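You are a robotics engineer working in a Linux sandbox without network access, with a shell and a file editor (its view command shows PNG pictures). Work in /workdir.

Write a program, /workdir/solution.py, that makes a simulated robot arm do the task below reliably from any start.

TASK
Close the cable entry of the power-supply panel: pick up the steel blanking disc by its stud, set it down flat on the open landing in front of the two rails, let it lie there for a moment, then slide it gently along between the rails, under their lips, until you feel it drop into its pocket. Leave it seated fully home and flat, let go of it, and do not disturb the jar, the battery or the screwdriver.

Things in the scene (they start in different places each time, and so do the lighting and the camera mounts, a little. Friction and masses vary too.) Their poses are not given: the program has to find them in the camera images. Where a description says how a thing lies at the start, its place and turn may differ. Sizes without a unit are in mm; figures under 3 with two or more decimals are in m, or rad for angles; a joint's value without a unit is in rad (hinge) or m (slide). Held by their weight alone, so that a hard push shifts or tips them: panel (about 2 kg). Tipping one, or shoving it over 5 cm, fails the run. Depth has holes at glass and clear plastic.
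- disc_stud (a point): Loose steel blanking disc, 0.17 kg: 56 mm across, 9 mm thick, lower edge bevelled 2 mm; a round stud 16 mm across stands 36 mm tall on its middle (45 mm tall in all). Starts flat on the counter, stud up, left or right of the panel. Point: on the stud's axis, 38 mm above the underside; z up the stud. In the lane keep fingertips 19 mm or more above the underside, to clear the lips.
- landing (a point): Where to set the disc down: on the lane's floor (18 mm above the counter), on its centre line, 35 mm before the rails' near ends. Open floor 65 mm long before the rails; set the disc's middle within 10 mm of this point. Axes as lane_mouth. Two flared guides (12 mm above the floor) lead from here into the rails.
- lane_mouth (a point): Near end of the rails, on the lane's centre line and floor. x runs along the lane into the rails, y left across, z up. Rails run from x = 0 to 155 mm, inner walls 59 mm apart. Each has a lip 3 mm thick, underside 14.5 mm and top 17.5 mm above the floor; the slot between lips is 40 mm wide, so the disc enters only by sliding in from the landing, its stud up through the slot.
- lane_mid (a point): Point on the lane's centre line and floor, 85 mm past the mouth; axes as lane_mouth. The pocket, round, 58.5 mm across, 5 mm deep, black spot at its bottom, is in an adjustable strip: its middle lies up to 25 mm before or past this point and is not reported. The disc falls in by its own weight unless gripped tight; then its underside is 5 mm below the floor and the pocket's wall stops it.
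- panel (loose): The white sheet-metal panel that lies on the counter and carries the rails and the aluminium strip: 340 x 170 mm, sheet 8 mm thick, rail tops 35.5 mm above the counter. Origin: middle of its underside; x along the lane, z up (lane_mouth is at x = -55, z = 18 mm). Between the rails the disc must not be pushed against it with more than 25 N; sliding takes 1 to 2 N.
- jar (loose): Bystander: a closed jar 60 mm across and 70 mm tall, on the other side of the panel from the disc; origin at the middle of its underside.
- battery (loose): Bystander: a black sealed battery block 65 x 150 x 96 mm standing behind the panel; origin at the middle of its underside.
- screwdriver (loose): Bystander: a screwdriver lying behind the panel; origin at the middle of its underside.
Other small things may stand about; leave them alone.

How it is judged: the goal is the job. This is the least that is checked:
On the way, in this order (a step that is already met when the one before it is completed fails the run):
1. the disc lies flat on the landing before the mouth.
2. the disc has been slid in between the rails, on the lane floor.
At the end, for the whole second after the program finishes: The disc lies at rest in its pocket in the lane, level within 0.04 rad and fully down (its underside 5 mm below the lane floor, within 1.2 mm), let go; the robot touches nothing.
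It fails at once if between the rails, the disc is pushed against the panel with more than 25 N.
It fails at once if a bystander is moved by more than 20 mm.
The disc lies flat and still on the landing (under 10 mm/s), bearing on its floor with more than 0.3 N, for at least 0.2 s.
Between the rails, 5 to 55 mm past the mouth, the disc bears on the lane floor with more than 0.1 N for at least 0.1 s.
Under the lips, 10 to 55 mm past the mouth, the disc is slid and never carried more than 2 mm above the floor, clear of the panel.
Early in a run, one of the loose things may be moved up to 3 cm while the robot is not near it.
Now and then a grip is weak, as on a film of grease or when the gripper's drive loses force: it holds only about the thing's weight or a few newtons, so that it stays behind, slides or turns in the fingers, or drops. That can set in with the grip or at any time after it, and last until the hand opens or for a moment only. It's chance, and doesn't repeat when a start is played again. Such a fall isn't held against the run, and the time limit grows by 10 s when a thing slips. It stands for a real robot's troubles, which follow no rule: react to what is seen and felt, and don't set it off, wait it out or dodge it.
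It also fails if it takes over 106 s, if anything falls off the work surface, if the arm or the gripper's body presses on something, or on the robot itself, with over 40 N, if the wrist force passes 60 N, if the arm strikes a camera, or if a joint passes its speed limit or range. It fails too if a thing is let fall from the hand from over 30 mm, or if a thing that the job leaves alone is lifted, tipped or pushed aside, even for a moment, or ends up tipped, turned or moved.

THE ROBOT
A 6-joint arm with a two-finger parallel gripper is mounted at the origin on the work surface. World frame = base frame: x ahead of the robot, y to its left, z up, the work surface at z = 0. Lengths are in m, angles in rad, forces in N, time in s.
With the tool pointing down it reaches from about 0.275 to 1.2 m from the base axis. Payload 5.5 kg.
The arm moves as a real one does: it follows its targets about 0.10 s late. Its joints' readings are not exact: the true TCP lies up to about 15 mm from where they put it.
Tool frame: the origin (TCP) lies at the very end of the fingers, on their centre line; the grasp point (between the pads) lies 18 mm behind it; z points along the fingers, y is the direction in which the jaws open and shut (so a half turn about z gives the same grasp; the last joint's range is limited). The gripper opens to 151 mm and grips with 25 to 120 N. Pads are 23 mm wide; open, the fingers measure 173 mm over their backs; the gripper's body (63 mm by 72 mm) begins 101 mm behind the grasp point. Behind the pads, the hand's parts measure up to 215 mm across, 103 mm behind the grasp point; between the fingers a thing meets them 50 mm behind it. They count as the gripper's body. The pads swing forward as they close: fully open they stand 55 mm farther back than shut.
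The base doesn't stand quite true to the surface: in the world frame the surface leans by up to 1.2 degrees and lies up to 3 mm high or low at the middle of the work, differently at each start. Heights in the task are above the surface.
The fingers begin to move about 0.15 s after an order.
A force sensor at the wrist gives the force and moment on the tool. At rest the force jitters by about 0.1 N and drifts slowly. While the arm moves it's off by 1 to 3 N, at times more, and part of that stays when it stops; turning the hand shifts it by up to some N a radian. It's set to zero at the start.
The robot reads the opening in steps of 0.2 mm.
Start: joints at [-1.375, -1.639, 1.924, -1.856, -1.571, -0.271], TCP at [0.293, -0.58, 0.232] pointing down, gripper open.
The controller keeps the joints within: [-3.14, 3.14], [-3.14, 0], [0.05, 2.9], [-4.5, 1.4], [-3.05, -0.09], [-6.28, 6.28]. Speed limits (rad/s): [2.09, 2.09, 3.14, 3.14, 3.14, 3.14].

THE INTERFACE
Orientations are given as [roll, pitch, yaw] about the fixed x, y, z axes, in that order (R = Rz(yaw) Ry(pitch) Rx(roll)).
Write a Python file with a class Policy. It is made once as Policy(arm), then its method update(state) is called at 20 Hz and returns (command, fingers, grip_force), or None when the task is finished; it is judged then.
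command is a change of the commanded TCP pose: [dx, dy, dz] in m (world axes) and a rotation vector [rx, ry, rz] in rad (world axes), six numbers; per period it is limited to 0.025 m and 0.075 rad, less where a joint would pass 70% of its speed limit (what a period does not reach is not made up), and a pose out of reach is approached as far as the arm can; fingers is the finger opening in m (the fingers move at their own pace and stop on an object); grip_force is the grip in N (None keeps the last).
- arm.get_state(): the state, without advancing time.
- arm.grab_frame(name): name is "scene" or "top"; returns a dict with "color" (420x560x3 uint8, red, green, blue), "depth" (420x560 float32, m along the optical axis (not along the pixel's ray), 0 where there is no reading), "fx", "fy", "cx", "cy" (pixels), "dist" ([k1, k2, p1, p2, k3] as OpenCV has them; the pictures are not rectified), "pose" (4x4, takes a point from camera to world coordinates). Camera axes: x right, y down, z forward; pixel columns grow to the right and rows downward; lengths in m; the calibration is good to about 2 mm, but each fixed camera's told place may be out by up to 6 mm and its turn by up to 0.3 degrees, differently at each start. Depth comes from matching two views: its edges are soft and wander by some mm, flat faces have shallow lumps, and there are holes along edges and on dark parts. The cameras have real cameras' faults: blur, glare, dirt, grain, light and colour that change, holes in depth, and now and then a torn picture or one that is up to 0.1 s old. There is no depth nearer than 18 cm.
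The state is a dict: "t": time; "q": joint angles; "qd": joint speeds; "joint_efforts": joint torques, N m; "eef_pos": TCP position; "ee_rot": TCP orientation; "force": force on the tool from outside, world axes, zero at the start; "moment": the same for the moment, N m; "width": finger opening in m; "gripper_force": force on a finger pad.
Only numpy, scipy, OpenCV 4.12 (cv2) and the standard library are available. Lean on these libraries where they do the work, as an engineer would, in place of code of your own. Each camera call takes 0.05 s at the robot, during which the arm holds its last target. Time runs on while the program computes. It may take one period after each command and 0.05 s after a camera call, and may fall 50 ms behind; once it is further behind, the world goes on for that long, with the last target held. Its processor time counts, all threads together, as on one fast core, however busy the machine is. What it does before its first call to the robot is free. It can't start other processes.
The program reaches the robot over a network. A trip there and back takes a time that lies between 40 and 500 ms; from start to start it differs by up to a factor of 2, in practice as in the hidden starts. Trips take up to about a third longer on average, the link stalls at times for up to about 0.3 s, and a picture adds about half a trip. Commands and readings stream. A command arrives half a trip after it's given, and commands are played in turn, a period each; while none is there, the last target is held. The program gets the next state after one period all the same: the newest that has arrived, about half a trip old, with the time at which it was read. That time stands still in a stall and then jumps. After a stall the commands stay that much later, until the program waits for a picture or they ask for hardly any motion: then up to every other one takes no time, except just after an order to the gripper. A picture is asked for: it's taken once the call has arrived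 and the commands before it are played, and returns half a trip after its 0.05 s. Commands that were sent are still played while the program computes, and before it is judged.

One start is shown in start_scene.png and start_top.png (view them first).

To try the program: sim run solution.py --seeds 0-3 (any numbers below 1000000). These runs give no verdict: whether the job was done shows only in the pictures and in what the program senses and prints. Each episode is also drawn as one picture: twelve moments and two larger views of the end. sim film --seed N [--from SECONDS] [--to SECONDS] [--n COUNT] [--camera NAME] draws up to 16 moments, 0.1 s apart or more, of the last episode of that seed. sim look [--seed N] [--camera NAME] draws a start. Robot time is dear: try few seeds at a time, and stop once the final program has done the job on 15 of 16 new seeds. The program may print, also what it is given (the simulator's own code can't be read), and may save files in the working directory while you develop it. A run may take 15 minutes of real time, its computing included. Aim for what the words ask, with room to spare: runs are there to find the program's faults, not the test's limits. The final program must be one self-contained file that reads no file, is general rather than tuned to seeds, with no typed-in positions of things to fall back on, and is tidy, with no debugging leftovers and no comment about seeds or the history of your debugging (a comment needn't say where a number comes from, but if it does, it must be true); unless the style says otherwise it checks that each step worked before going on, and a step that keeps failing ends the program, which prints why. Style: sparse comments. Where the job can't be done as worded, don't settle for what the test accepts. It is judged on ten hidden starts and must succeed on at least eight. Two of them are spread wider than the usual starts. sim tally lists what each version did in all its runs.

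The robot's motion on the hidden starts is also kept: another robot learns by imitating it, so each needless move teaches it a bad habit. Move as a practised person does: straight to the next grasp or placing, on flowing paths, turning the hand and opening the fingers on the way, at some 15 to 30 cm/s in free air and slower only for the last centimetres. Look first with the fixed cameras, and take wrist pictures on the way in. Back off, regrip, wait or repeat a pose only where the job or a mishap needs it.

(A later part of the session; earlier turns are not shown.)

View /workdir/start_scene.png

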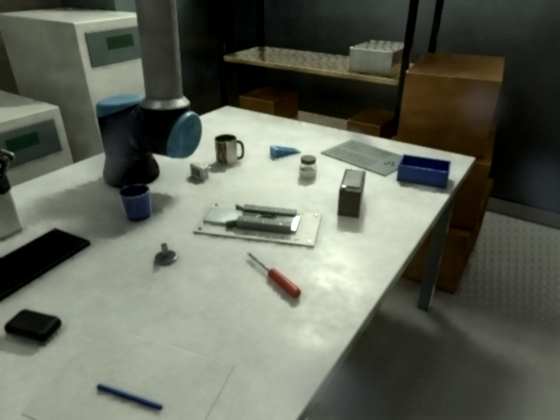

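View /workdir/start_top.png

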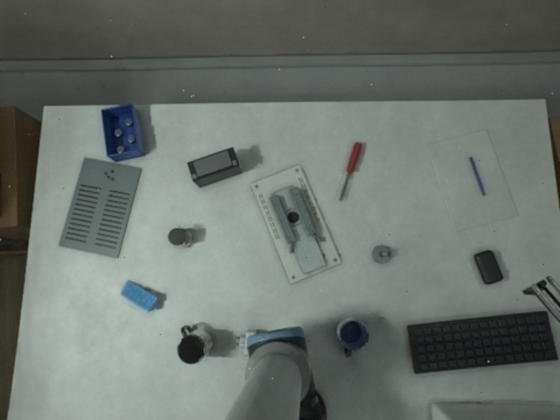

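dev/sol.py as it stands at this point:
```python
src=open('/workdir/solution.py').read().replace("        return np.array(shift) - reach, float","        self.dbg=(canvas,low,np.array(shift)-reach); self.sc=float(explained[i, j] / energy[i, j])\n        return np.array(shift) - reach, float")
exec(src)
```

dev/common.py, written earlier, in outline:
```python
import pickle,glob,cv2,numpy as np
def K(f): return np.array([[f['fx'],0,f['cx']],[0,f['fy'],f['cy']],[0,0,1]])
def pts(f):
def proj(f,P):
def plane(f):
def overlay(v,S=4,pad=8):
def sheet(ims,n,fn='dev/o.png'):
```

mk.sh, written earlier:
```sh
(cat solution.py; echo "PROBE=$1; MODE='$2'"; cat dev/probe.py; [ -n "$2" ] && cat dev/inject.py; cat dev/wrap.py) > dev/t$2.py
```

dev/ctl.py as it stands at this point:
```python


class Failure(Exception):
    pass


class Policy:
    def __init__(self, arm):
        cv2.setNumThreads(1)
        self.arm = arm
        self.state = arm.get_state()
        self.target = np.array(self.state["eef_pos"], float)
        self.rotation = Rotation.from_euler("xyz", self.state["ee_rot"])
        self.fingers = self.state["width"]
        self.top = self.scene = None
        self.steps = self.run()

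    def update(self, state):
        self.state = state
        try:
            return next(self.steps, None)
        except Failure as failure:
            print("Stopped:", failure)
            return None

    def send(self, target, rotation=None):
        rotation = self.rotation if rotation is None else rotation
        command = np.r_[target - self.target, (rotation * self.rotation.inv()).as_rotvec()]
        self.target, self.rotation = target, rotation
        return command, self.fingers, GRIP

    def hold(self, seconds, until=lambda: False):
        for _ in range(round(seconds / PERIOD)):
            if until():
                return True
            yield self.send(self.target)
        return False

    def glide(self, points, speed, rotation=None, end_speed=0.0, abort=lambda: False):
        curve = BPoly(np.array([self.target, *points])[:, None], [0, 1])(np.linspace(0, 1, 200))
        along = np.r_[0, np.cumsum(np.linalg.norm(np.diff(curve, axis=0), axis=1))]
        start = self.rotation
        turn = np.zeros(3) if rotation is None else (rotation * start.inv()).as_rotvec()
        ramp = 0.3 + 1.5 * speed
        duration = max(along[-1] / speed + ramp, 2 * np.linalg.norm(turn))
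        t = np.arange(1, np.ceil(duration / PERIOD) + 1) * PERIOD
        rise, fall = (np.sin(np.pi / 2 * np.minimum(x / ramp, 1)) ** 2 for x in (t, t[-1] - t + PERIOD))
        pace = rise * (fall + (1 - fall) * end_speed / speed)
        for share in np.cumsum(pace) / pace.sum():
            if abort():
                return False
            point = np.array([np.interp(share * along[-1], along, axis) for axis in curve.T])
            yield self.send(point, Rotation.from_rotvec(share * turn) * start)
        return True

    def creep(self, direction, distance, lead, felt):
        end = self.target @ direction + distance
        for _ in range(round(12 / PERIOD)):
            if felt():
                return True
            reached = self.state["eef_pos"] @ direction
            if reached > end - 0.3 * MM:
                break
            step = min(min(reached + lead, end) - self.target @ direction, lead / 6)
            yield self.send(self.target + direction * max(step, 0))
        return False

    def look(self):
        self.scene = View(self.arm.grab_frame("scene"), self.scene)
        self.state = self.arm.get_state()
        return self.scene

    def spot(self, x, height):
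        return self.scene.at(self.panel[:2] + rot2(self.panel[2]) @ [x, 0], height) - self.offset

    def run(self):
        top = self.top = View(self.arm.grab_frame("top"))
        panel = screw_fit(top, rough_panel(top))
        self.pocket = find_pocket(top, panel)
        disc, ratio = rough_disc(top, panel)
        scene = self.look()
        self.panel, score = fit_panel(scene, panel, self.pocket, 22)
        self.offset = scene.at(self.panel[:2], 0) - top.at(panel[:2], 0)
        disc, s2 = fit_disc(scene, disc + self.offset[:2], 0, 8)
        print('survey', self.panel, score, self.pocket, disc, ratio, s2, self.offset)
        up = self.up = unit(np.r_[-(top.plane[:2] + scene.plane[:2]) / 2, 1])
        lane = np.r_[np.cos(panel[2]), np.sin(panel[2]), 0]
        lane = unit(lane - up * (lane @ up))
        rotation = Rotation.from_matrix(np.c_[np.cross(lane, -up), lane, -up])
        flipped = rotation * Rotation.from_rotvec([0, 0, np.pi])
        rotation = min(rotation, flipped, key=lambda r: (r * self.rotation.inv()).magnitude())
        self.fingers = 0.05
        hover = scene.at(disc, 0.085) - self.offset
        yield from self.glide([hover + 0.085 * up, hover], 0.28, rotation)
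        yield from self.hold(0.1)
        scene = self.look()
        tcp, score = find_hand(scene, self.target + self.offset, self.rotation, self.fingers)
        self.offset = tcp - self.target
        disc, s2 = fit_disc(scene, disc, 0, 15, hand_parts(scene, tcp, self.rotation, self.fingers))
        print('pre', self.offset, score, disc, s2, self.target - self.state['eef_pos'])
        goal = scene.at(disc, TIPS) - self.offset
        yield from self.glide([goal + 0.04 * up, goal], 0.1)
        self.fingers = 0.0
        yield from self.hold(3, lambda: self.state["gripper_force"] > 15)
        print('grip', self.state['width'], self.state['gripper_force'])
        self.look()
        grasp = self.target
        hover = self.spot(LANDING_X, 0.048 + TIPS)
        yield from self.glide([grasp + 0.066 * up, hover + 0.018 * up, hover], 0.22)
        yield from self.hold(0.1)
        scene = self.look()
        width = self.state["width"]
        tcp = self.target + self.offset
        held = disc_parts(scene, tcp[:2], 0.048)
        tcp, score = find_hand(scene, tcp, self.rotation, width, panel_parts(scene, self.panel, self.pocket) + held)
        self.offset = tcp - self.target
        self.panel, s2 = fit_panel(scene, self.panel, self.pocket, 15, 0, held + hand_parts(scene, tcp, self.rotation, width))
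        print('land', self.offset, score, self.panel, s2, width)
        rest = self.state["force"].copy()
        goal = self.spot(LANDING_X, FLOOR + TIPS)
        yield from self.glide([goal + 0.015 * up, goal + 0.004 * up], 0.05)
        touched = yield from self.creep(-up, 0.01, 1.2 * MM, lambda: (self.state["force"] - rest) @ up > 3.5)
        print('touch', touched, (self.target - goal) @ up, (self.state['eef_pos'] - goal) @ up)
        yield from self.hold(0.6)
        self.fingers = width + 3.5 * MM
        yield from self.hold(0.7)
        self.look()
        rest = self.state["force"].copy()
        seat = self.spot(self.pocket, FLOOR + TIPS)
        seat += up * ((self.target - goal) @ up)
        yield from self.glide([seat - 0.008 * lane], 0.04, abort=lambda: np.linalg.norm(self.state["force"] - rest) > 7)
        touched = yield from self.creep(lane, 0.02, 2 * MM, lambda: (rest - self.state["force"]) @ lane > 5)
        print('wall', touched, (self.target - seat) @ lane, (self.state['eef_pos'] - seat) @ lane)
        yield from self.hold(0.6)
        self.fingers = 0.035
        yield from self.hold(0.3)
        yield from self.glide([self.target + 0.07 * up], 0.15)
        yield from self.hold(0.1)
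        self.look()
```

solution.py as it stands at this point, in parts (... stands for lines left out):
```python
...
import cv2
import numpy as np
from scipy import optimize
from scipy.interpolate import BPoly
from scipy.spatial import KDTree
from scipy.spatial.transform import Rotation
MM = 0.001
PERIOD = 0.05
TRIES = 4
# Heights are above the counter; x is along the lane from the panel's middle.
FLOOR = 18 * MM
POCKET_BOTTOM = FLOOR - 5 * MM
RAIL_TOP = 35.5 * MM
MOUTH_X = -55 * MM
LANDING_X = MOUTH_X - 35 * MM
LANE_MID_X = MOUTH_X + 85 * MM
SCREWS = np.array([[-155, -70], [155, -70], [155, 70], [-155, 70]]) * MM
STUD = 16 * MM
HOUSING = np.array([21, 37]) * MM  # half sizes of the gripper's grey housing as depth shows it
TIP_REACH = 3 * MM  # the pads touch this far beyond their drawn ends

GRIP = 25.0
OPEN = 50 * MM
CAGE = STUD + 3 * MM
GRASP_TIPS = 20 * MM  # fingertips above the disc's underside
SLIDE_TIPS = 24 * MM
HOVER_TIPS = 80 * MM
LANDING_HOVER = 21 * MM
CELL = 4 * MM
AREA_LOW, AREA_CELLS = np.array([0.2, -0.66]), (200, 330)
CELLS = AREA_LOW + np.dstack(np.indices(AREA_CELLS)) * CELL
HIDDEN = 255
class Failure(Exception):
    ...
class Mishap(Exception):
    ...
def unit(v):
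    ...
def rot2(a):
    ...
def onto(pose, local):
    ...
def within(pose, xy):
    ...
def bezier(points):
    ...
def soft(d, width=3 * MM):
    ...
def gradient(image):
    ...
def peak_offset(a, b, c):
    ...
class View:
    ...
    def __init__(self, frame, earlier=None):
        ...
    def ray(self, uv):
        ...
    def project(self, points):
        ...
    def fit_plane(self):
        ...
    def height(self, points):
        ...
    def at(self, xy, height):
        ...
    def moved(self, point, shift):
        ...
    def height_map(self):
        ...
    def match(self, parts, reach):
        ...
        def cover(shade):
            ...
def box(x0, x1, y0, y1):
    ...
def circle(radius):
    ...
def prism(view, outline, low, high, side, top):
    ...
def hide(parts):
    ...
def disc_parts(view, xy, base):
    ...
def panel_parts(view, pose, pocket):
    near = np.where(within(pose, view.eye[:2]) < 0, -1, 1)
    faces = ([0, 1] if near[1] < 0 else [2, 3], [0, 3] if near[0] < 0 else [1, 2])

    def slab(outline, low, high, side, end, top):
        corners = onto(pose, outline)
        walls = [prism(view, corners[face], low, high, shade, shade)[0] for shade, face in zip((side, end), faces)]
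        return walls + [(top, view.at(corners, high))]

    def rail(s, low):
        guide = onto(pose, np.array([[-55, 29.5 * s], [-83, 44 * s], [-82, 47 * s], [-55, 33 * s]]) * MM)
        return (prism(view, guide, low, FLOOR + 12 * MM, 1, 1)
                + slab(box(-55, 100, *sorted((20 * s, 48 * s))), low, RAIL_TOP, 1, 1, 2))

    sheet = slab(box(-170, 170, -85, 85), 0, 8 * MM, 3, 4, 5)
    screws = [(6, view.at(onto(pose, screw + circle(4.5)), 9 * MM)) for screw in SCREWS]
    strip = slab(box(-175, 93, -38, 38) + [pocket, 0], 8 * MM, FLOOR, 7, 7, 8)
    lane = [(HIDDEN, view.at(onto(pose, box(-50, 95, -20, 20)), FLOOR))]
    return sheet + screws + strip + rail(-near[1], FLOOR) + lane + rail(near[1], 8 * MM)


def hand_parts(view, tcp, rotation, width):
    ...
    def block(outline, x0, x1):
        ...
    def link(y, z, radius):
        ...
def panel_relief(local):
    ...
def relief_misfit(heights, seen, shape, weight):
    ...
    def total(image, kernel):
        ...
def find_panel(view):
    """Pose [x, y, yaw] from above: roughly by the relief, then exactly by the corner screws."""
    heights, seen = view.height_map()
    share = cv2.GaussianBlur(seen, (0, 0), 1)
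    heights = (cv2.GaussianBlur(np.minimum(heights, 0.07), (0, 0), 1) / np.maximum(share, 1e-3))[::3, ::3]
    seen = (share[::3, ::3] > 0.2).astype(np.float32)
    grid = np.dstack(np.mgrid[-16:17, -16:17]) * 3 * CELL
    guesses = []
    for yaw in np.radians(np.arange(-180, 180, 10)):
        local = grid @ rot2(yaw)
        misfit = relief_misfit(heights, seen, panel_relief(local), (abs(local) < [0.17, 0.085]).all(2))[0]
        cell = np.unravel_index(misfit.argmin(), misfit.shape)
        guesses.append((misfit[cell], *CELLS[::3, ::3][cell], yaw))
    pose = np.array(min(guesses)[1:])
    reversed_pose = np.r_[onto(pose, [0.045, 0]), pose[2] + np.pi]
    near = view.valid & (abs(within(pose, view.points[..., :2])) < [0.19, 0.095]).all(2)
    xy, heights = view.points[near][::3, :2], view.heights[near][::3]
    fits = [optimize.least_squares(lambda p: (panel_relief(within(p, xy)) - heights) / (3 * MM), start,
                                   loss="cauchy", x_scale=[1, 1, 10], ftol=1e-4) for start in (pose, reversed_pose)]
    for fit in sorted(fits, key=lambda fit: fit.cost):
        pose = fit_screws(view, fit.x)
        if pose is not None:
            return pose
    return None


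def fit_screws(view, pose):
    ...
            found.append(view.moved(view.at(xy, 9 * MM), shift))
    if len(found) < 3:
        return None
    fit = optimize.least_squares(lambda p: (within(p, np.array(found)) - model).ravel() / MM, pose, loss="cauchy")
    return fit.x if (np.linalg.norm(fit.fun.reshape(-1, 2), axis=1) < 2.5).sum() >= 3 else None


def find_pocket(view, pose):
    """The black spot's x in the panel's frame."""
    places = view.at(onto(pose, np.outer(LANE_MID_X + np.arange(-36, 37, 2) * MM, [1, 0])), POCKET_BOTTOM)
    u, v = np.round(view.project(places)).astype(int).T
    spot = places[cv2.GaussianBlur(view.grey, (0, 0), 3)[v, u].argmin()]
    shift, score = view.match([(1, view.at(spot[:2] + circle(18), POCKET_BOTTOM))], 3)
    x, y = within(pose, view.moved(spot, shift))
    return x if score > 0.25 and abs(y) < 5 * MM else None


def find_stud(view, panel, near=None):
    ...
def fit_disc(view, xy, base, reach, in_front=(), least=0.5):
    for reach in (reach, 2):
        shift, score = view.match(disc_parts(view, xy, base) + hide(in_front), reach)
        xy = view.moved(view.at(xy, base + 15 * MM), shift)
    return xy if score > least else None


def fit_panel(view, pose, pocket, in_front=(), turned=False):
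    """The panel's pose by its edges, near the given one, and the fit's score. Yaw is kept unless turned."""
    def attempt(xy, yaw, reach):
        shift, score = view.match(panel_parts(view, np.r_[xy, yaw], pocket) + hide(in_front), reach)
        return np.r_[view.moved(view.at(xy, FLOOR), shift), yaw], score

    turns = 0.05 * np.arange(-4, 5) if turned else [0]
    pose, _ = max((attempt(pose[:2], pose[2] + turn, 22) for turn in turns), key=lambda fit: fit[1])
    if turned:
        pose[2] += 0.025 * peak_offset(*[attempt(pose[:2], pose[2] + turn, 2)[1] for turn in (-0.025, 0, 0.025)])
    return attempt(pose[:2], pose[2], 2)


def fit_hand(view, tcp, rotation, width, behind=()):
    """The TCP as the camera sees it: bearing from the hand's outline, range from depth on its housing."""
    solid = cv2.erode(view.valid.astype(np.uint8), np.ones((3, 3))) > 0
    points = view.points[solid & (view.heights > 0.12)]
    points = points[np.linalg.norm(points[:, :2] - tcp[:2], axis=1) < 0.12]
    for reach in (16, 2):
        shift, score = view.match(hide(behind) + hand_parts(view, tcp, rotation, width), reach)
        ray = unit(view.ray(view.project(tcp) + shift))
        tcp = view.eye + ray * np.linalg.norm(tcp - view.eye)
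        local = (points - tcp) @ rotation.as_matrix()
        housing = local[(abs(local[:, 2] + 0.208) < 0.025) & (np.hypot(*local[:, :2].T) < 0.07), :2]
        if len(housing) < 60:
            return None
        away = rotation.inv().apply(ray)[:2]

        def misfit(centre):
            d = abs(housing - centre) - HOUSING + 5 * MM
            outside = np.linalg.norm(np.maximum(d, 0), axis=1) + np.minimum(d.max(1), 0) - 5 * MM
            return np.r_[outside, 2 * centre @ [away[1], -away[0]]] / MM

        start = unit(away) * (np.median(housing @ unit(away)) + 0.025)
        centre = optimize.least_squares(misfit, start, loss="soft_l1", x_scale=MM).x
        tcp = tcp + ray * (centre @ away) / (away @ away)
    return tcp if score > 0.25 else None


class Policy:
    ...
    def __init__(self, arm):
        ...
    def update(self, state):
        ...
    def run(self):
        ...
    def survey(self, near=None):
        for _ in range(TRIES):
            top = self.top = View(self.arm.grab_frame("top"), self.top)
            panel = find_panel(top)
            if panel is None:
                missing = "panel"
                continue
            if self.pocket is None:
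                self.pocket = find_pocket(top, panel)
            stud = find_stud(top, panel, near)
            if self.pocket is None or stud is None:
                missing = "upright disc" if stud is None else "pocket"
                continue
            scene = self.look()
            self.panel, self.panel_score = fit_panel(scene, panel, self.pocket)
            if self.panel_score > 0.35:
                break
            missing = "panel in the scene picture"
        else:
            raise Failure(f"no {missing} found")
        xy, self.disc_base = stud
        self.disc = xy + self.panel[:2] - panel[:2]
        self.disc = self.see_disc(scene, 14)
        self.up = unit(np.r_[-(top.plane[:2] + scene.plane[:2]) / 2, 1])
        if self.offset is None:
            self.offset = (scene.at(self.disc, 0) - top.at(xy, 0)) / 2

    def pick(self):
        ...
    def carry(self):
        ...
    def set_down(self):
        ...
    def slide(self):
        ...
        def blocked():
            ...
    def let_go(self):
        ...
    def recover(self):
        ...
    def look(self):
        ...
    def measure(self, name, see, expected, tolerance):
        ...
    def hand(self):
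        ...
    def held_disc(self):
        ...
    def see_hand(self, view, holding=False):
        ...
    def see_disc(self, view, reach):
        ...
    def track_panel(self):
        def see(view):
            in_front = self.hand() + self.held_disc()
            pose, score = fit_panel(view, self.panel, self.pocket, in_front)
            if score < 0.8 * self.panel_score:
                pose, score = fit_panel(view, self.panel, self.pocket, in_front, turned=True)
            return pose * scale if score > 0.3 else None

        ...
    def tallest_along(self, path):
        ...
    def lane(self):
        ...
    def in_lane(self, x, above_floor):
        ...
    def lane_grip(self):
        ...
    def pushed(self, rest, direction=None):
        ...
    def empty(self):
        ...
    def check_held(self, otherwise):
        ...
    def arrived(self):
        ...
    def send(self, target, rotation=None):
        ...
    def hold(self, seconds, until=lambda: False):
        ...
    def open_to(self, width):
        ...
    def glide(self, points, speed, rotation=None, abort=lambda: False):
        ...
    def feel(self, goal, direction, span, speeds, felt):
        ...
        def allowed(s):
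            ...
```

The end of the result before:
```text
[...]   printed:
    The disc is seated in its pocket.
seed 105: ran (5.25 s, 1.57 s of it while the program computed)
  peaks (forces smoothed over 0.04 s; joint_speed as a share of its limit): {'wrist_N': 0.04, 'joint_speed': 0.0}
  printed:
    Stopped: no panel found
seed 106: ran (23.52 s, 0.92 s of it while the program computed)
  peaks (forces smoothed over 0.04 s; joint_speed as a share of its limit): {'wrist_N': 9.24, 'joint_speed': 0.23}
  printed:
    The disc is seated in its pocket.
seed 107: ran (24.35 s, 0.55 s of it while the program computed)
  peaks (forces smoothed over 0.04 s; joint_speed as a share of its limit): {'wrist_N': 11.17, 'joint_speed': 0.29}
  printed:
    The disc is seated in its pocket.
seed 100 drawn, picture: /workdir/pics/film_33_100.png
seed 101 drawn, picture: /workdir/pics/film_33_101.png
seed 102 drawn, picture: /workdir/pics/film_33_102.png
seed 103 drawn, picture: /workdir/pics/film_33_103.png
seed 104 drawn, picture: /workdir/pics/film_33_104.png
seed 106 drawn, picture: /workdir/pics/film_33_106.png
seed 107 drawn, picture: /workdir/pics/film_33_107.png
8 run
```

```bash
cd /workdir; mv data/run_* data/old; sh dev/mk.sh 0; sim run dev/t.py --seeds 105; cat > dev/f1.py <<'E'
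import sol
from sol import *
from common import overlay,sheet,pickle,glob
np.set_printoptions(precision=3,suppress=True,linewidth=200)
fr,log=pickle.load(open(glob.glob('data/run_*')[0],'rb'))
old=sol.fit_screws
def fs(view,pose):
    print(' try',pose)
    for s in SCREWS:
        sh,sc=view.match([(1, view.at(onto(pose,s) + circle(4.5), 9 * MM))], 4); print('   ',sh,round(sc,3))
    return old(view,pose)
sol.fit_screws=fs
for f in fr[:2]:
    if f['name']=='top': v=View(f); print(find_panel(v))
v=View(fr[0]); im=cv2.applyColorMap((np.clip((v.heights+.005)/.05,0,1)*255).astype(np.uint8),cv2.COLORMAP_TURBO); im[~v.valid]=0
cv2.imwrite('dev/o.png',cv2.resize(np.hstack([fr[0]['color'][80:340,130:430,::-1],im[80:340,130:430]]),None,fx=3,fy=3,interpolation=cv2.INTER_CUBIC))
E
python3 dev/f1.py
```

View /workdir/dev/o.png

```text
seed 105: ran (4.9 s, 1.18 s of it while the program computed)
  peaks (forces smoothed over 0.04 s; joint_speed as a share of its limit): {'wrist_N': 0.04, 'joint_speed': 0.0}
  printed:
    Stopped: no panel found
    /workdir/data/run_1799217230_31135.pkl
1 run
 try [0.514 0.102 0.   ]
    [0.813 0.018] 0.573
    [0.781 1.069] 0.444
    [1.958 1.31 ] 0.358
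    [1.148 0.252] 0.568
 try [0.516 0.102 3.14 ]
    [1.869 2.1  ] 0.375
    [1.232 1.124] 0.575
    [0.888 0.835] 0.576
    [0.693 1.867] 0.462
None
 try [0.512 0.101 0.003]
    [ 0.43  -0.724] 0.476
    [0.666 0.505] 0.401
    [1.791 0.69 ] 0.403
    [ 0.93  -0.454] 0.551
 try [0.513 0.101 3.143]
    [1.559 1.033] 0.367
    [0.864 0.004] 0.591
    [ 0.417 -0.205] 0.517
    [0.52 0.89] 0.435
None
```

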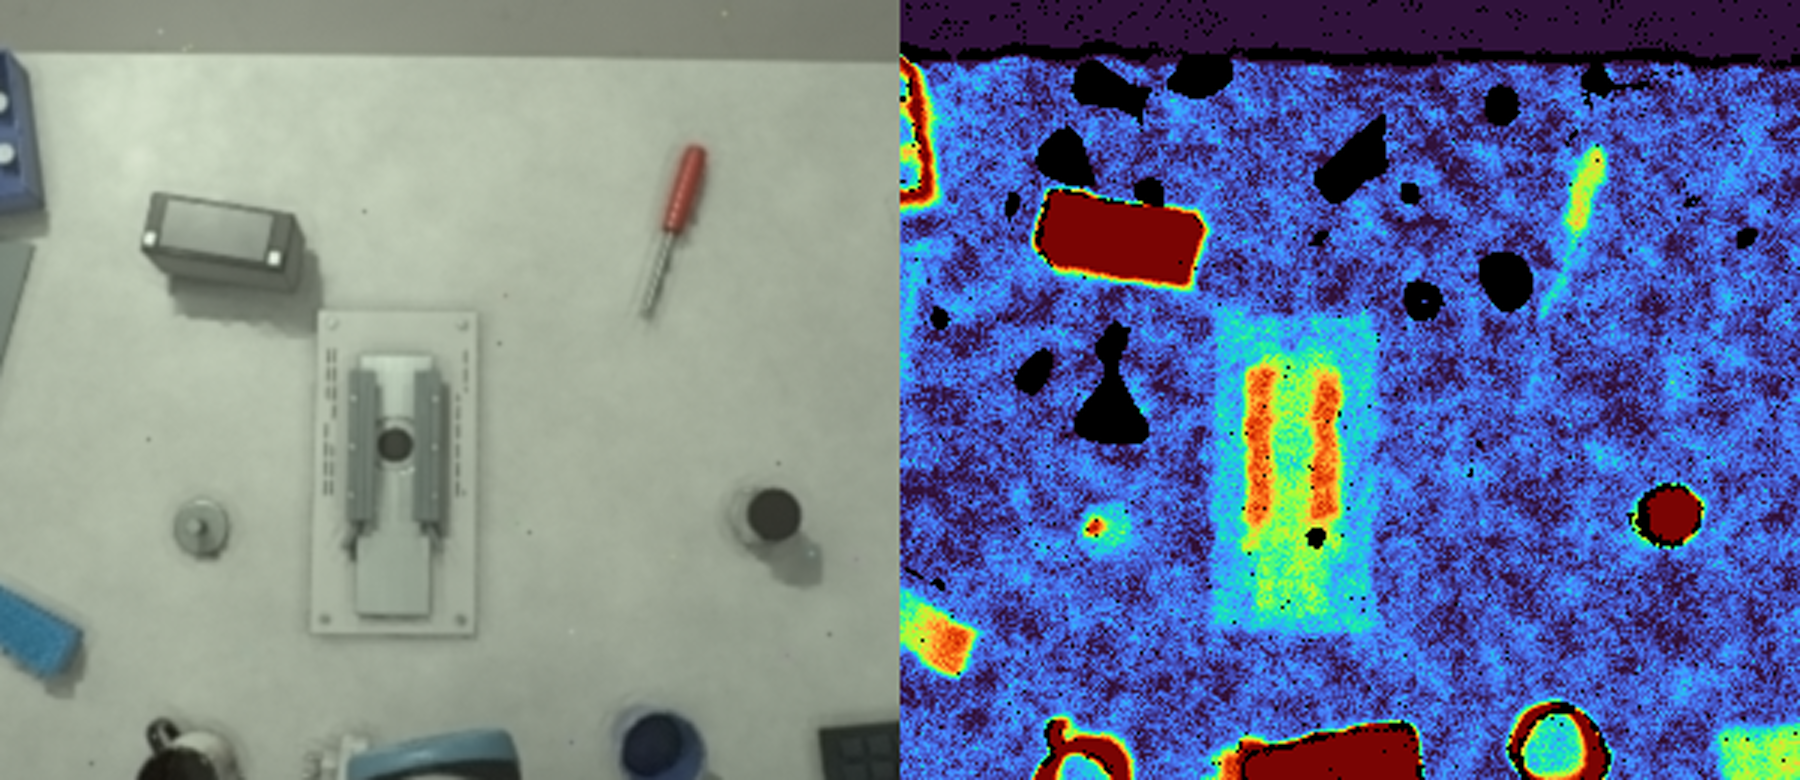

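```bash
cd /workdir; cat > dev/f2.py <<'E'
import sol,time
from sol import *
from common import overlay,sheet,pickle,glob
np.set_printoptions(precision=1,suppress=True,linewidth=200)
ls=optimize.least_squares; C=[]
def spy(*a,**k):
    r=ls(*a,**k); C.append(r); return r
optimize.least_squares=spy
seen=set()
for fn in sorted(glob.glob('data/old/run_*'))+glob.glob('data/run_*'):
    fr,log=pickle.load(open(fn,'rb')); key=tuple(fr[0]['pose'][:3,3])
    if key in seen: continue
    seen.add(key); v=View(fr[0]); C.clear(); S=find_panel(v); a,b=sorted(C[:2],key=lambda f:f.cost); D=a.x
    poc=find_pocket(v,D) or LANE_MID_X
    def att(xy,yaw,reach):
        sh,sc=v.match(panel_parts(v,np.r_[xy,yaw],poc),reach); return np.r_[v.moved(v.at(xy,FLOOR),sh),yaw],sc
    t=time.time(); T=[att(D[:2],D[2]+k*.02,4) for k in(-1,0,1)]; Q,sc=att(T[1][0][:2],D[2]+.02*peak_offset(*[x[1] for x in T]),2); t=time.time()-t
    F=b.x.copy(); poc=find_pocket(v,F) or LANE_MID_X; sf=att(F[:2],F[2],10)[1]
    if S is None: S=D; print('no screws')
    e=lambda P:np.r_[within(S,P[:2]),P[2]-S[2]]*1000
    print('cost %.2f flip %.2f'%(a.cost/len(a.fun),b.cost/len(a.fun)),'depth',e(D),'draw',e(Q),'%.2f flip %.2f'%(sc,sf),'t %.2f'%t, 'pocket',np.array([find_pocket(v,P) or 0 for P in(S,D,Q)])*1000)
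E
python3 dev/f2.py
```

```text
cost 0.38 flip 0.62 depth [-0.4 -0.9  8.7] draw [-0.7 -0.8 -2.6] 0.29 flip 0.14 t 0.29 pocket [21.1 21.5 21.7]
cost 0.38 flip 0.44 depth [  2.3   2.4 -11.3] draw [-1.   0.1 -1.6] 0.32 flip 0.10 t 0.33 pocket [46.1 44.  47.1]
cost 0.36 flip 0.51 depth [-0.2 -1.9 -7.2] draw [ 0.5 -0.6 -1.5] 0.33 flip 0.21 t 0.25 pocket [9.5 9.7 8.8]
cost 0.39 flip 0.61 depth [-1.3 -0.2  1.6] draw [-0.3 -0.4 -1.5] 0.22 flip 0.13 t 0.31 pocket [8.2 9.4 8.6]
cost 0.35 flip 0.48 depth [2.8 1.  1.7] draw [ 0.2 -2.1  1.6] 0.34 flip 0.24 t 0.34 pocket [35.  32.2 35. ]
cost 0.36 flip 0.48 depth [ 3.1  0.3 -3. ] draw [-0.3  0.1 -0.3] 0.29 flip 0.17 t 0.32 pocket [35.6 32.5 35.9]
cost 0.39 flip 0.43 depth [ 3.5  0.1 14.2] draw [ 1.3 -1.2 -5.8] 0.16 flip 0.12 t 0.26 pocket [55.  51.5 53.6]
cost 0.34 flip 0.49 depth [-2.   0.4  0.3] draw [-0.9 -0.6  0.8] 0.19 flip 0.17 t 0.28 pocket [19.3 21.4 20.4]
cost 0.36 flip 0.43 depth [ 1.1 -1.7  7.1] draw [ 0.3  0.3 -1.7] 0.18 flip 0.10 t 0.25 pocket [48.2 47.  48. ]
cost 0.39 flip 0.49 depth [ 1.5  0.2 -3.7] draw [-0.1 -0.  -1.8] 0.22 flip 0.13 t 0.31 pocket [41.6 40.1 41.6]
cost 0.36 flip 0.48 depth [ 1.4 -1.6 -0.2] draw [-0.1 -0.7 -1.6] 0.32 flip 0.23 t 0.34 pocket [30.9 29.5 31.1]
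cost 0.37 flip 0.59 depth [-1.8 -0.7 -0.4] draw [-1.   0.2  2.1] 0.27 flip 0.15 t 0.33 pocket [12.6 14.5 13.8]
cost 0.35 flip 0.54 depth [ 3.4 -2.4 -1.8] draw [-1.5 -0.5 -0.8] 0.22 flip 0.15 t 0.32 pocket [36.1 32.9 37.7]
cost 0.35 flip 0.48 depth [ -0.3   0.8 -10. ] draw [-0.2 -0.2  0.3] 0.25 flip 0.14 t 0.33 pocket [22.6 22.9 22.8]
cost 0.39 flip 0.53 depth [-3.1  2.   4.8] draw [-0.3 -1.4 -5.4] 0.35 flip 0.18 t 0.28 pocket [ 8.9 12.2  9.5]
no screws
cost 0.31 flip 0.44 depth [0. 0. 0.] draw [-0.7 -2.9  0.8] 0.23 flip 0.16 t 0.23 pocket [23.6 23.6 24.2]
```

```bash
cd /workdir; python3 - <<'E'
s=open('solution.py').read()
def R(a,b):
    global s
    assert s.count(a)==1,a; s=s.replace(a,b)
def rep(a,b,new):
    global s
    i=s.index(a); j=s.index(b,i+1); s=s[:i]+new+s[j:]
R("then exactly by the corner screws","then exactly by the edges")
rep("    fits = [optimize.least_squares(lambda p: (panel_relief","def find_pocket",'''    candidates = []
    for start in (pose, reversed_pose):
        fit = optimize.least_squares(lambda p: (panel_relief(within(p, xy)) - heights) / (3 * MM), start,
                                     loss="cauchy", x_scale=[1, 1, 10], ftol=1e-4)
        pocket = find_pocket(view, fit.x) or LANE_MID_X
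        score = view.match(panel_parts(view, fit.x, pocket), 4)[1]
        candidates.append((fit.cost / len(xy) - score, fit.x, pocket))
    misfit, pose, pocket = min(candidates, key=lambda candidate: candidate[0])
    return fit_panel(view, pose, pocket, 4, turns=[0])[0] if misfit < 0.5 else None


''')
rep("def fit_panel","def fit_hand",'''def fit_panel(view, pose, pocket, reach, in_front=(), turns=()):
    """The panel's pose by its edges, and the fit's score. Its yaw is kept unless there are turns to try."""
    def attempt(xy, yaw, reach):
        shift, score = view.match(panel_parts(view, np.r_[xy, yaw], pocket) + hide(in_front), reach)
        return np.r_[view.moved(view.at(xy, FLOOR), shift), yaw], score

    pose, _ = max((attempt(pose[:2], pose[2] + turn, reach) for turn in turns or [0]), key=lambda fit: fit[1])
    if turns:
        pose[2] += 0.025 * peak_offset(*[attempt(pose[:2], pose[2] + turn, 2)[1] for turn in (-0.025, 0, 0.025)])
    return attempt(pose[:2], pose[2], 2)


''')
R("fit_panel(scene, panel, self.pocket)","fit_panel(scene, panel, self.pocket, 22)")
R("fit_panel(view, self.panel, self.pocket, in_front)","fit_panel(view, self.panel, self.pocket, 22, in_front)")
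R("pose, score = fit_panel(view, self.panel, self.pocket, in_front, turned=True)","turns = [0.05 * k for k in range(-4, 5)]\n                pose, score = fit_panel(view, self.panel, self.pocket, 22, in_front, turns)")
R("abs(y) < 5 * MM","abs(y) < 7 * MM")
R("SCREWS = np.array([[-155, -70], [155, -70], [155, 70], [-155, 70]]) * MM\n","")
R("for screw in SCREWS]","for screw in box(-155, 155, -70, 70)]")
open('solution.py','w').write(s)
E
cat > dev/surv.py <<'E'


class Policy(Policy):
    def run(s):
        s.survey(); print('pics',len(s._a.fr),'panel',s.panel,'%.2f'%s.panel_score,'pocket %.3f'%s.pocket,'disc',s.disc,s.disc_base); return; yield
E
mv data/run_* data/old; cat solution.py dev/surv.py dev/wrap.py > dev/ts.py; sim run dev/ts.py --seeds 105 | grep -v peaks;  sim run dev/ts.py --seeds 200-219 | grep -E "^seed.*(ran|stop)|pics |Stopp|Error"
cat > dev/f3.py <<'E'
import sol,time
from sol import *
from common import overlay,sheet,pickle,glob
np.set_printoptions(precision=1,suppress=True,linewidth=200)
rm=sol.relief_misfit; L=[]
def spy(*a): r=rm(*a); L[:]=r; return r
sol.relief_misfit=spy; ims=[]
for fn in sorted(glob.glob('data/run_*')):
    fr,log=pickle.load(open(fn,'rb')); v=View(fr[0]); P=find_panel(v); s0=v.sc; poc=find_pocket(v,P); s1=v.sc; r=find_stud(v,P); s2=v.sc
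    u=L[0]/(L[1]+1e-6); b=u.min(); c=CELLS[np.unravel_index(u.argmin(),u.shape)]; u[np.linalg.norm(CELLS-c,axis=2)<.05]=1
    w=View(fr[-1]); Q,s3=fit_panel(w,P,poc,22); ims.append(cv2.resize(overlay(w),(380,220))); d=fit_disc(w,c+Q[:2]-P[:2],0,14,least=0); s4=w.sc
    print('top panel %.2f pocket %.2f stud %.2f next %.2f disc %.2f | scene panel %.2f disc %.2f'%(s0,s1,b,u.min(),s2,s3,s4),(Q-P)[:2]*1000,(d-(r[0] if r else c))*1000)
sheet(ims,5)
E
python3 dev/f3.py
```

View /workdir/dev/o.png

```text
seed 105: ran (3.24 s, 0.75 s of it while the program computed)
  printed:
    pics 2 panel [ 0.5044  0.0914 -0.0001] 0.76 pocket 0.024 disc [0.4398 0.2917] 0.0
    /workdir/data/run_1799217312_31349.pkl
1 run
seed 200: ran (3.53 s, 0.93 s of it while the program computed)
    pics 2 panel [ 0.6358  0.0771 -0.2537] 0.67 pocket 0.034 disc [ 0.5489 -0.4208] 0.0
seed 201: ran (3.41 s, 0.82 s of it while the program computed)
    pics 2 panel [0.5324 0.0641 0.0729] 0.71 pocket 0.039 disc [ 0.6604 -0.2304] 0.0
seed 202: ran (3.11 s, 0.87 s of it while the program computed)
    pics 2 panel [ 0.5427 -0.026   0.1488] 0.61 pocket 0.020 disc [ 0.6111 -0.2209] 0.0
seed 203: ran (3.33 s, 0.89 s of it while the program computed)
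    pics 2 panel [ 0.557   0.0483 -0.2105] 0.57 pocket 0.022 disc [ 0.498  -0.2122] 0.0
seed 204: ran (3.47 s, 0.95 s of it while the program computed)
    pics 2 panel [ 0.5993 -0.018  -0.2225] 0.71 pocket 0.007 disc [ 0.5178 -0.2601] 0.0
seed 205: ran (2.98 s, 0.82 s of it while the program computed)
    pics 2 panel [ 0.6165  0.0715 -0.2451] 0.72 pocket 0.026 disc [ 0.5489 -0.1676] 0.0
seed 206: ran (3.14 s, 0.76 s of it while the program computed)
    pics 2 panel [ 0.6421 -0.0706 -0.1374] 0.56 pocket 0.050 disc [0.5617 0.3067] 0.0
seed 207: ran (3.98 s, 1.18 s of it while the program computed)
    pics 2 panel [ 0.5178 -0.0487  0.0668] 0.73 pocket 0.046 disc [ 0.5433 -0.22  ] 0.0
seed 208: ran (3.05 s, 0.92 s of it while the program computed)
    pics 2 panel [0.6783 0.0644 0.0356] 0.66 pocket 0.051 disc [ 0.3733 -0.2577] 0.0
seed 209: ran (3.31 s, 1.14 s of it while the program computed)
    pics 2 panel [ 0.6371  0.0612 -0.3942] 0.65 pocket 0.013 disc [ 0.516  -0.2008] 0.0
seed 210: ran (3.03 s, 0.69 s of it while the program computed)
    pics 2 panel [ 0.5317 -0.0198  0.1059] 0.78 pocket 0.007 disc [ 0.4534 -0.2009] 0.0
seed 211: ran (2.99 s, 0.72 s of it while the program computed)
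    pics 2 panel [ 0.5456 -0.0451  0.1151] 0.73 pocket 0.021 disc [0.6432 0.3081] 0.0
seed 212: ran (3.16 s, 0.62 s of it while the program computed)
    pics 2 panel [ 0.6018 -0.0848  0.2283] 0.63 pocket 0.015 disc [0.5254 0.236 ] 0.0
seed 213: ran (3.03 s, 0.66 s of it while the program computed)
    pics 2 panel [ 0.5696  0.0366 -0.0792] 0.76 pocket 0.024 disc [ 0.483  -0.2889] 0.0
seed 214: ran (2.85 s, 0.68 s of it while the program computed)
    pics 2 panel [0.6243 0.0746 0.3211] 0.59 pocket 0.029 disc [0.5853 0.2269] 1.2609729352640177e-15
seed 215: ran (3.13 s, 0.72 s of it while the program computed)
    pics 2 panel [ 0.6352 -0.1007  0.2783] 0.69 pocket 0.031 disc [0.477 0.264] 0.0
seed 216: ran (2.93 s, 0.57 s of it while the program computed)
    pics 2 panel [0.6358 0.0722 0.0797] 0.59 pocket 0.038 disc [0.5864 0.3073] 0.0
seed 217: ran (3.1 s, 0.56 s of it while the program computed)
    pics 2 panel [0.6078 0.1055 0.1308] 0.72 pocket 0.023 disc [0.5879 0.2687] 9.064286612008128e-19
seed 218: ran (3.14 s, 0.86 s of it while the program computed)
    pics 2 panel [0.513  0.0591 0.1089] 0.72 pocket 0.013 disc [ 0.4533 -0.2804] 0.0
seed 219: ran (2.88 s, 0.54 s of it while the program computed)
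    pics 2 panel [0.6426 0.0843 0.3992] 0.65 pocket 0.018 disc [ 0.3836 -0.2321] 0.0
top panel 0.23 pocket 0.60 stud 0.09 next 0.31 disc 0.56 | scene panel 0.76 disc 0.91 [-8.5 -7.4] [-5.9 -8.4]
top panel 0.24 pocket 0.54 stud 0.07 next 0.30 disc 0.42 | scene panel 0.57 disc 0.24 [  9.8 -17.3] [ 14.4 -21.7]
top panel 0.32 pocket 0.69 stud 0.09 next 0.28 disc 0.69 | scene panel 0.67 disc 0.61 [8.6 1.4] [ 6.6 -0.4]
top panel 0.28 pocket 0.64 stud 0.10 next 0.29 disc 0.35 | scene panel 0.71 disc 0.74 [ 4.  -2.3] [ 2.1 -3. ]
top panel 0.20 pocket 0.64 stud 0.10 next 0.33 disc 0.63 | scene panel 0.61 disc 0.56 [ 1.8 -4.4] [ 1.3 -4.2]
top panel 0.26 pocket 0.65 stud 0.05 next 0.26 disc 0.59 | scene panel 0.72 disc 0.78 [ 4.8 -3. ] [ 6.3 -3.2]
top panel 0.30 pocket 0.59 stud 0.08 next 0.33 disc 0.39 | scene panel 0.71 disc 0.76 [-2.7  3.5] [-1.6  6.2]
top panel 0.46 pocket 0.67 stud 0.06 next 0.28 disc 0.46 | scene panel 0.56 disc 0.84 [ 0.6 -0.7] [ 2.4 -0.5]
top panel 0.20 pocket 0.63 stud 0.10 next 0.35 disc 0.40 | scene panel 0.73 disc 0.80 [ 8.4 -2.8] [11.5 -2.1]
top panel 0.29 pocket 0.70 stud 0.04 next 0.27 disc 0.49 | scene panel 0.66 disc 0.80 [8.8 0.8] [5.7 0.1]
top panel 0.28 pocket 0.53 stud 0.09 next 0.29 disc 0.45 | scene panel 0.65 disc 0.76 [1.2 6. ] [5.5 8.1]
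top panel 0.21 pocket 0.63 stud 0.14 next 0.27 disc 0.42 | scene panel 0.78 disc 0.83 [0.3 4.7] [5.3 6.8]
top panel 0.28 pocket 0.68 stud 0.08 next 0.27 disc 0.58 | scene panel 0.73 disc 0.85 [-0.7  1.4] [-1.2  3.5]
top panel 0.23 pocket 0.57 stud 0.07 next 0.25 disc 0.39 | scene panel 0.63 disc 0.80 [ 3.6 -1.2] [ 4.  -4.6]
top panel 0.23 pocket 0.67 stud 0.10 next 0.28 disc 0.50 | scene panel 0.76 disc 0.79 [ 6.3 -2.9] [ 6.5 -3.6]
top panel 0.25 pocket 0.64 stud 0.09 next 0.25 disc 0.51 | scene panel 0.59 disc 0.80 [6.4 2.4] [4.7 4.3]
top panel 0.43 pocket 0.66 stud 0.09 next 0.29 disc 0.35 | scene panel 0.69 disc 0.90 [10.   2.2] [15.4 -0.7]
top panel 0.22 pocket 0.70 stud 0.10 next 0.25 disc 0.39 | scene panel 0.59 disc 0.76 [ 0.5 -6.6] [ 0.3 -8. ]
top panel 0.28 pocket 0.57 stud 0.07 next 0.30 disc 0.77 | scene panel 0.72 disc 0.87 [ 2.3 -3. ] [ 2.1 -3.3]
top panel 0.22 pocket 0.58 stud 0.11 next 0.30 disc 0.64 | scene panel 0.72 disc 0.75 [3.2 1.8] [5.7 1.1]
top panel 0.24 pocket 0.53 stud 0.08 next 0.29 disc 0.43 | scene panel 0.65 disc 0.80 [ 3. -2.] [0.6 0.3]
```

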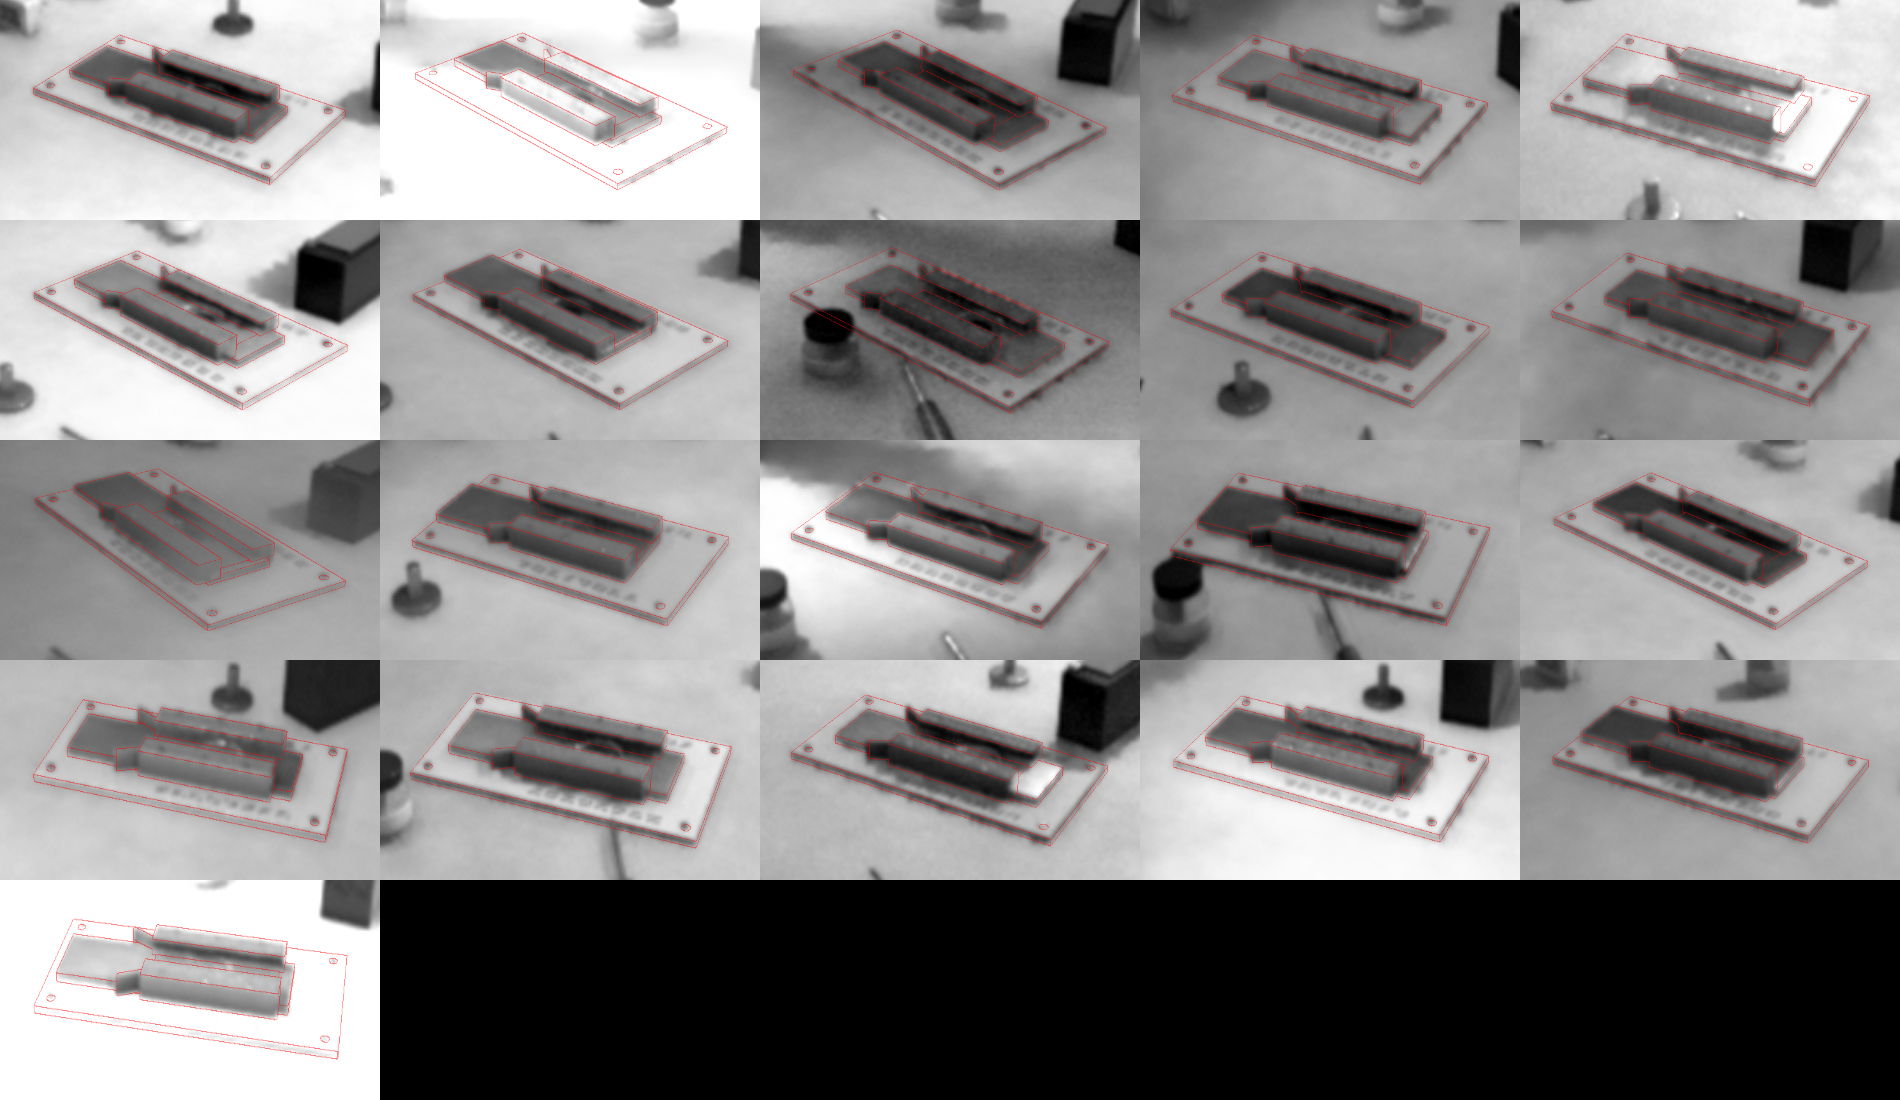

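```bash
cd /workdir; cat > dev/f4.py <<'E'
from sol import *
from common import overlay,sheet,pickle,glob
import copy
np.set_printoptions(precision=1,suppress=True,linewidth=200)
def relief(v):
    r=copy.copy(v); valid=v.valid.astype(np.float32)
    h=cv2.GaussianBlur(np.clip(v.heights,-.005,.04).astype(np.float32)*valid,(0,0),.8)/np.maximum(cv2.GaussianBlur(valid,(0,0),.8),1e-6)
    r.grey=200-h*4000; r.edges=gradient(r.grey)/2; return r
ims=[];E=[]
for fn in sorted(glob.glob('data/run_*'))+sorted(glob.glob('data/old/run_*'))[2:]:
    fr,log=pickle.load(open(fn,'rb'))
    if len(fr)<2 or fr[1]['name']!='scene': continue
    v=View(fr[0]); P=find_panel(v); d=find_stud(v,P)[0]; hp=[]
    f=fr[1] if len(fr)<3 else fr[2]; w=View(f)
    if len(fr)>2:
        R=Rotation.from_matrix(f['rot']); t=fit_hand(w,f['cmd']+f['offset'],R,.05); hs=w.sc; hp=hand_parts(w,t,R,.05)
    else: hs=0
    a=fit_disc(w,d,0,16,hp,0); s=w.sc; o=overlay(w); r=relief(w); b=fit_disc(r,d,0,16,hp,0); c=fit_disc(w,b,0,3,hp,0); aw=unit(a-w.eye[:2])
    print('hand %.2f img %.2f depth %.2f'%(hs,s,r.sc),'away/side',np.array([(b-a)@aw,(b-a)@[aw[1],-aw[0]]])*1000,'refined',(c-a)*1000)
    if s<.62: ims+=[cv2.resize(x,None,fx=2,fy=2) for x in(o,overlay(r))]
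sheet(ims,4)
E
python3 dev/f4.py
```

View /workdir/dev/o.png

```text
hand 0.00 img 0.90 depth 0.69 away/side [11.6 -1.8] refined [-0.3 -0.1]
hand 0.00 img 0.23 depth 0.73 away/side [16.1  2.1] refined [-8.3  6.7]
hand 0.00 img 0.60 depth 0.69 away/side [1.3 0.9] refined [-0.1  0. ]
hand 0.00 img 0.74 depth 0.70 away/side [-3.9  0.7] refined [-0.1  0. ]
hand 0.00 img 0.56 depth 0.70 away/side [0.7 0.5] refined [-0.   0.2]
hand 0.00 img 0.78 depth 0.73 away/side [3.9 2.2] refined [-0.  0.]
hand 0.00 img 0.76 depth 0.63 away/side [-8.5  1.1] refined [-0. -0.]
hand 0.00 img 0.84 depth 0.77 away/side [-7.  -3.9] refined [ 0.1 -0.1]
hand 0.00 img 0.80 depth 0.71 away/side [ 0.9 -0.6] refined [ 0.  -0.1]
hand 0.00 img 0.80 depth 0.70 away/side [-2.6  2.3] refined [ 0.1 -0.1]
hand 0.00 img 0.76 depth 0.69 away/side [0.4 1.7] refined [ 0.  -0.1]
hand 0.00 img 0.83 depth 0.72 away/side [11.9  1.5] refined [0.  0.1]
hand 0.00 img 0.85 depth 0.76 away/side [13.  -1.2] refined [ 0.  -0.1]
hand 0.00 img 0.80 depth 0.70 away/side [13.  -3.6] refined [-0.2  0.2]
hand 0.00 img 0.79 depth 0.67 away/side [-3.8 -2.9] refined [ 0. -0.]
hand 0.00 img 0.79 depth 0.70 away/side [22.3  0.5] refined [ 0.1 -0.3]
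hand 0.00 img 0.90 depth 0.74 away/side [10.6 -4.2] refined [ 0. -0.]
hand 0.00 img 0.76 depth 0.72 away/side [20.2  1.7] refined [-0.1  0.1]
hand 0.00 img 0.87 depth 0.64 away/side [10.2 -1.9] refined [ 0.  -0.1]
hand 0.00 img 0.75 depth 0.68 away/side [-4.5  0.3] refined [ 0. -0.]
hand 0.00 img 0.80 depth 0.71 away/side [10.5  1.7] refined [-0.1  0.1]
hand 0.54 img 0.84 depth 0.53 away/side [160.5  36.8] refined [-40.8 150.4]
hand 0.55 img 0.12 depth 0.71 away/side [-187.2    1.5] refined [ 102.1 -167.7]
hand 0.53 img 0.76 depth 0.73 away/side [-1.8 -1.7] refined [-0.1 -0. ]
hand 0.52 img 0.85 depth 0.71 away/side [-5.1 -1.6] refined [-0. -0.]
hand 0.31 img 0.68 depth 0.63 away/side [-2.5  1.3] refined [-0.1  0. ]
hand 0.56 img 0.81 depth 0.64 away/side [-2.8 -1.4] refined [-0.1  0.1]
hand 0.53 img 0.83 depth 0.09 away/side [168.    7.4] refined [-93.9 156.6]
hand 0.69 img 0.64 depth 0.68 away/side [2.  0.4] refined [-0.  0.]
hand 0.62 img 0.72 depth 0.71 away/side [-3.7 -1.9] refined [ 0.2 -0.1]
hand 0.49 img 0.83 depth 0.63 away/side [-12.4   1.4] refined [-0.  -0.1]
hand 0.55 img 0.83 depth 0.72 away/side [ 1.9 -3. ] refined [-0. -0.]
hand 0.54 img 0.72 depth 0.62 away/side [8.1 1.1] refined [-0.1  0.1]
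hand 0.61 img 0.73 depth 0.17 away/side [152.4  29.1] refined [-46. 152.]
hand 0.54 img 0.72 depth 0.62 away/side [10.7 -0.4] refined [-0. -0.]
```

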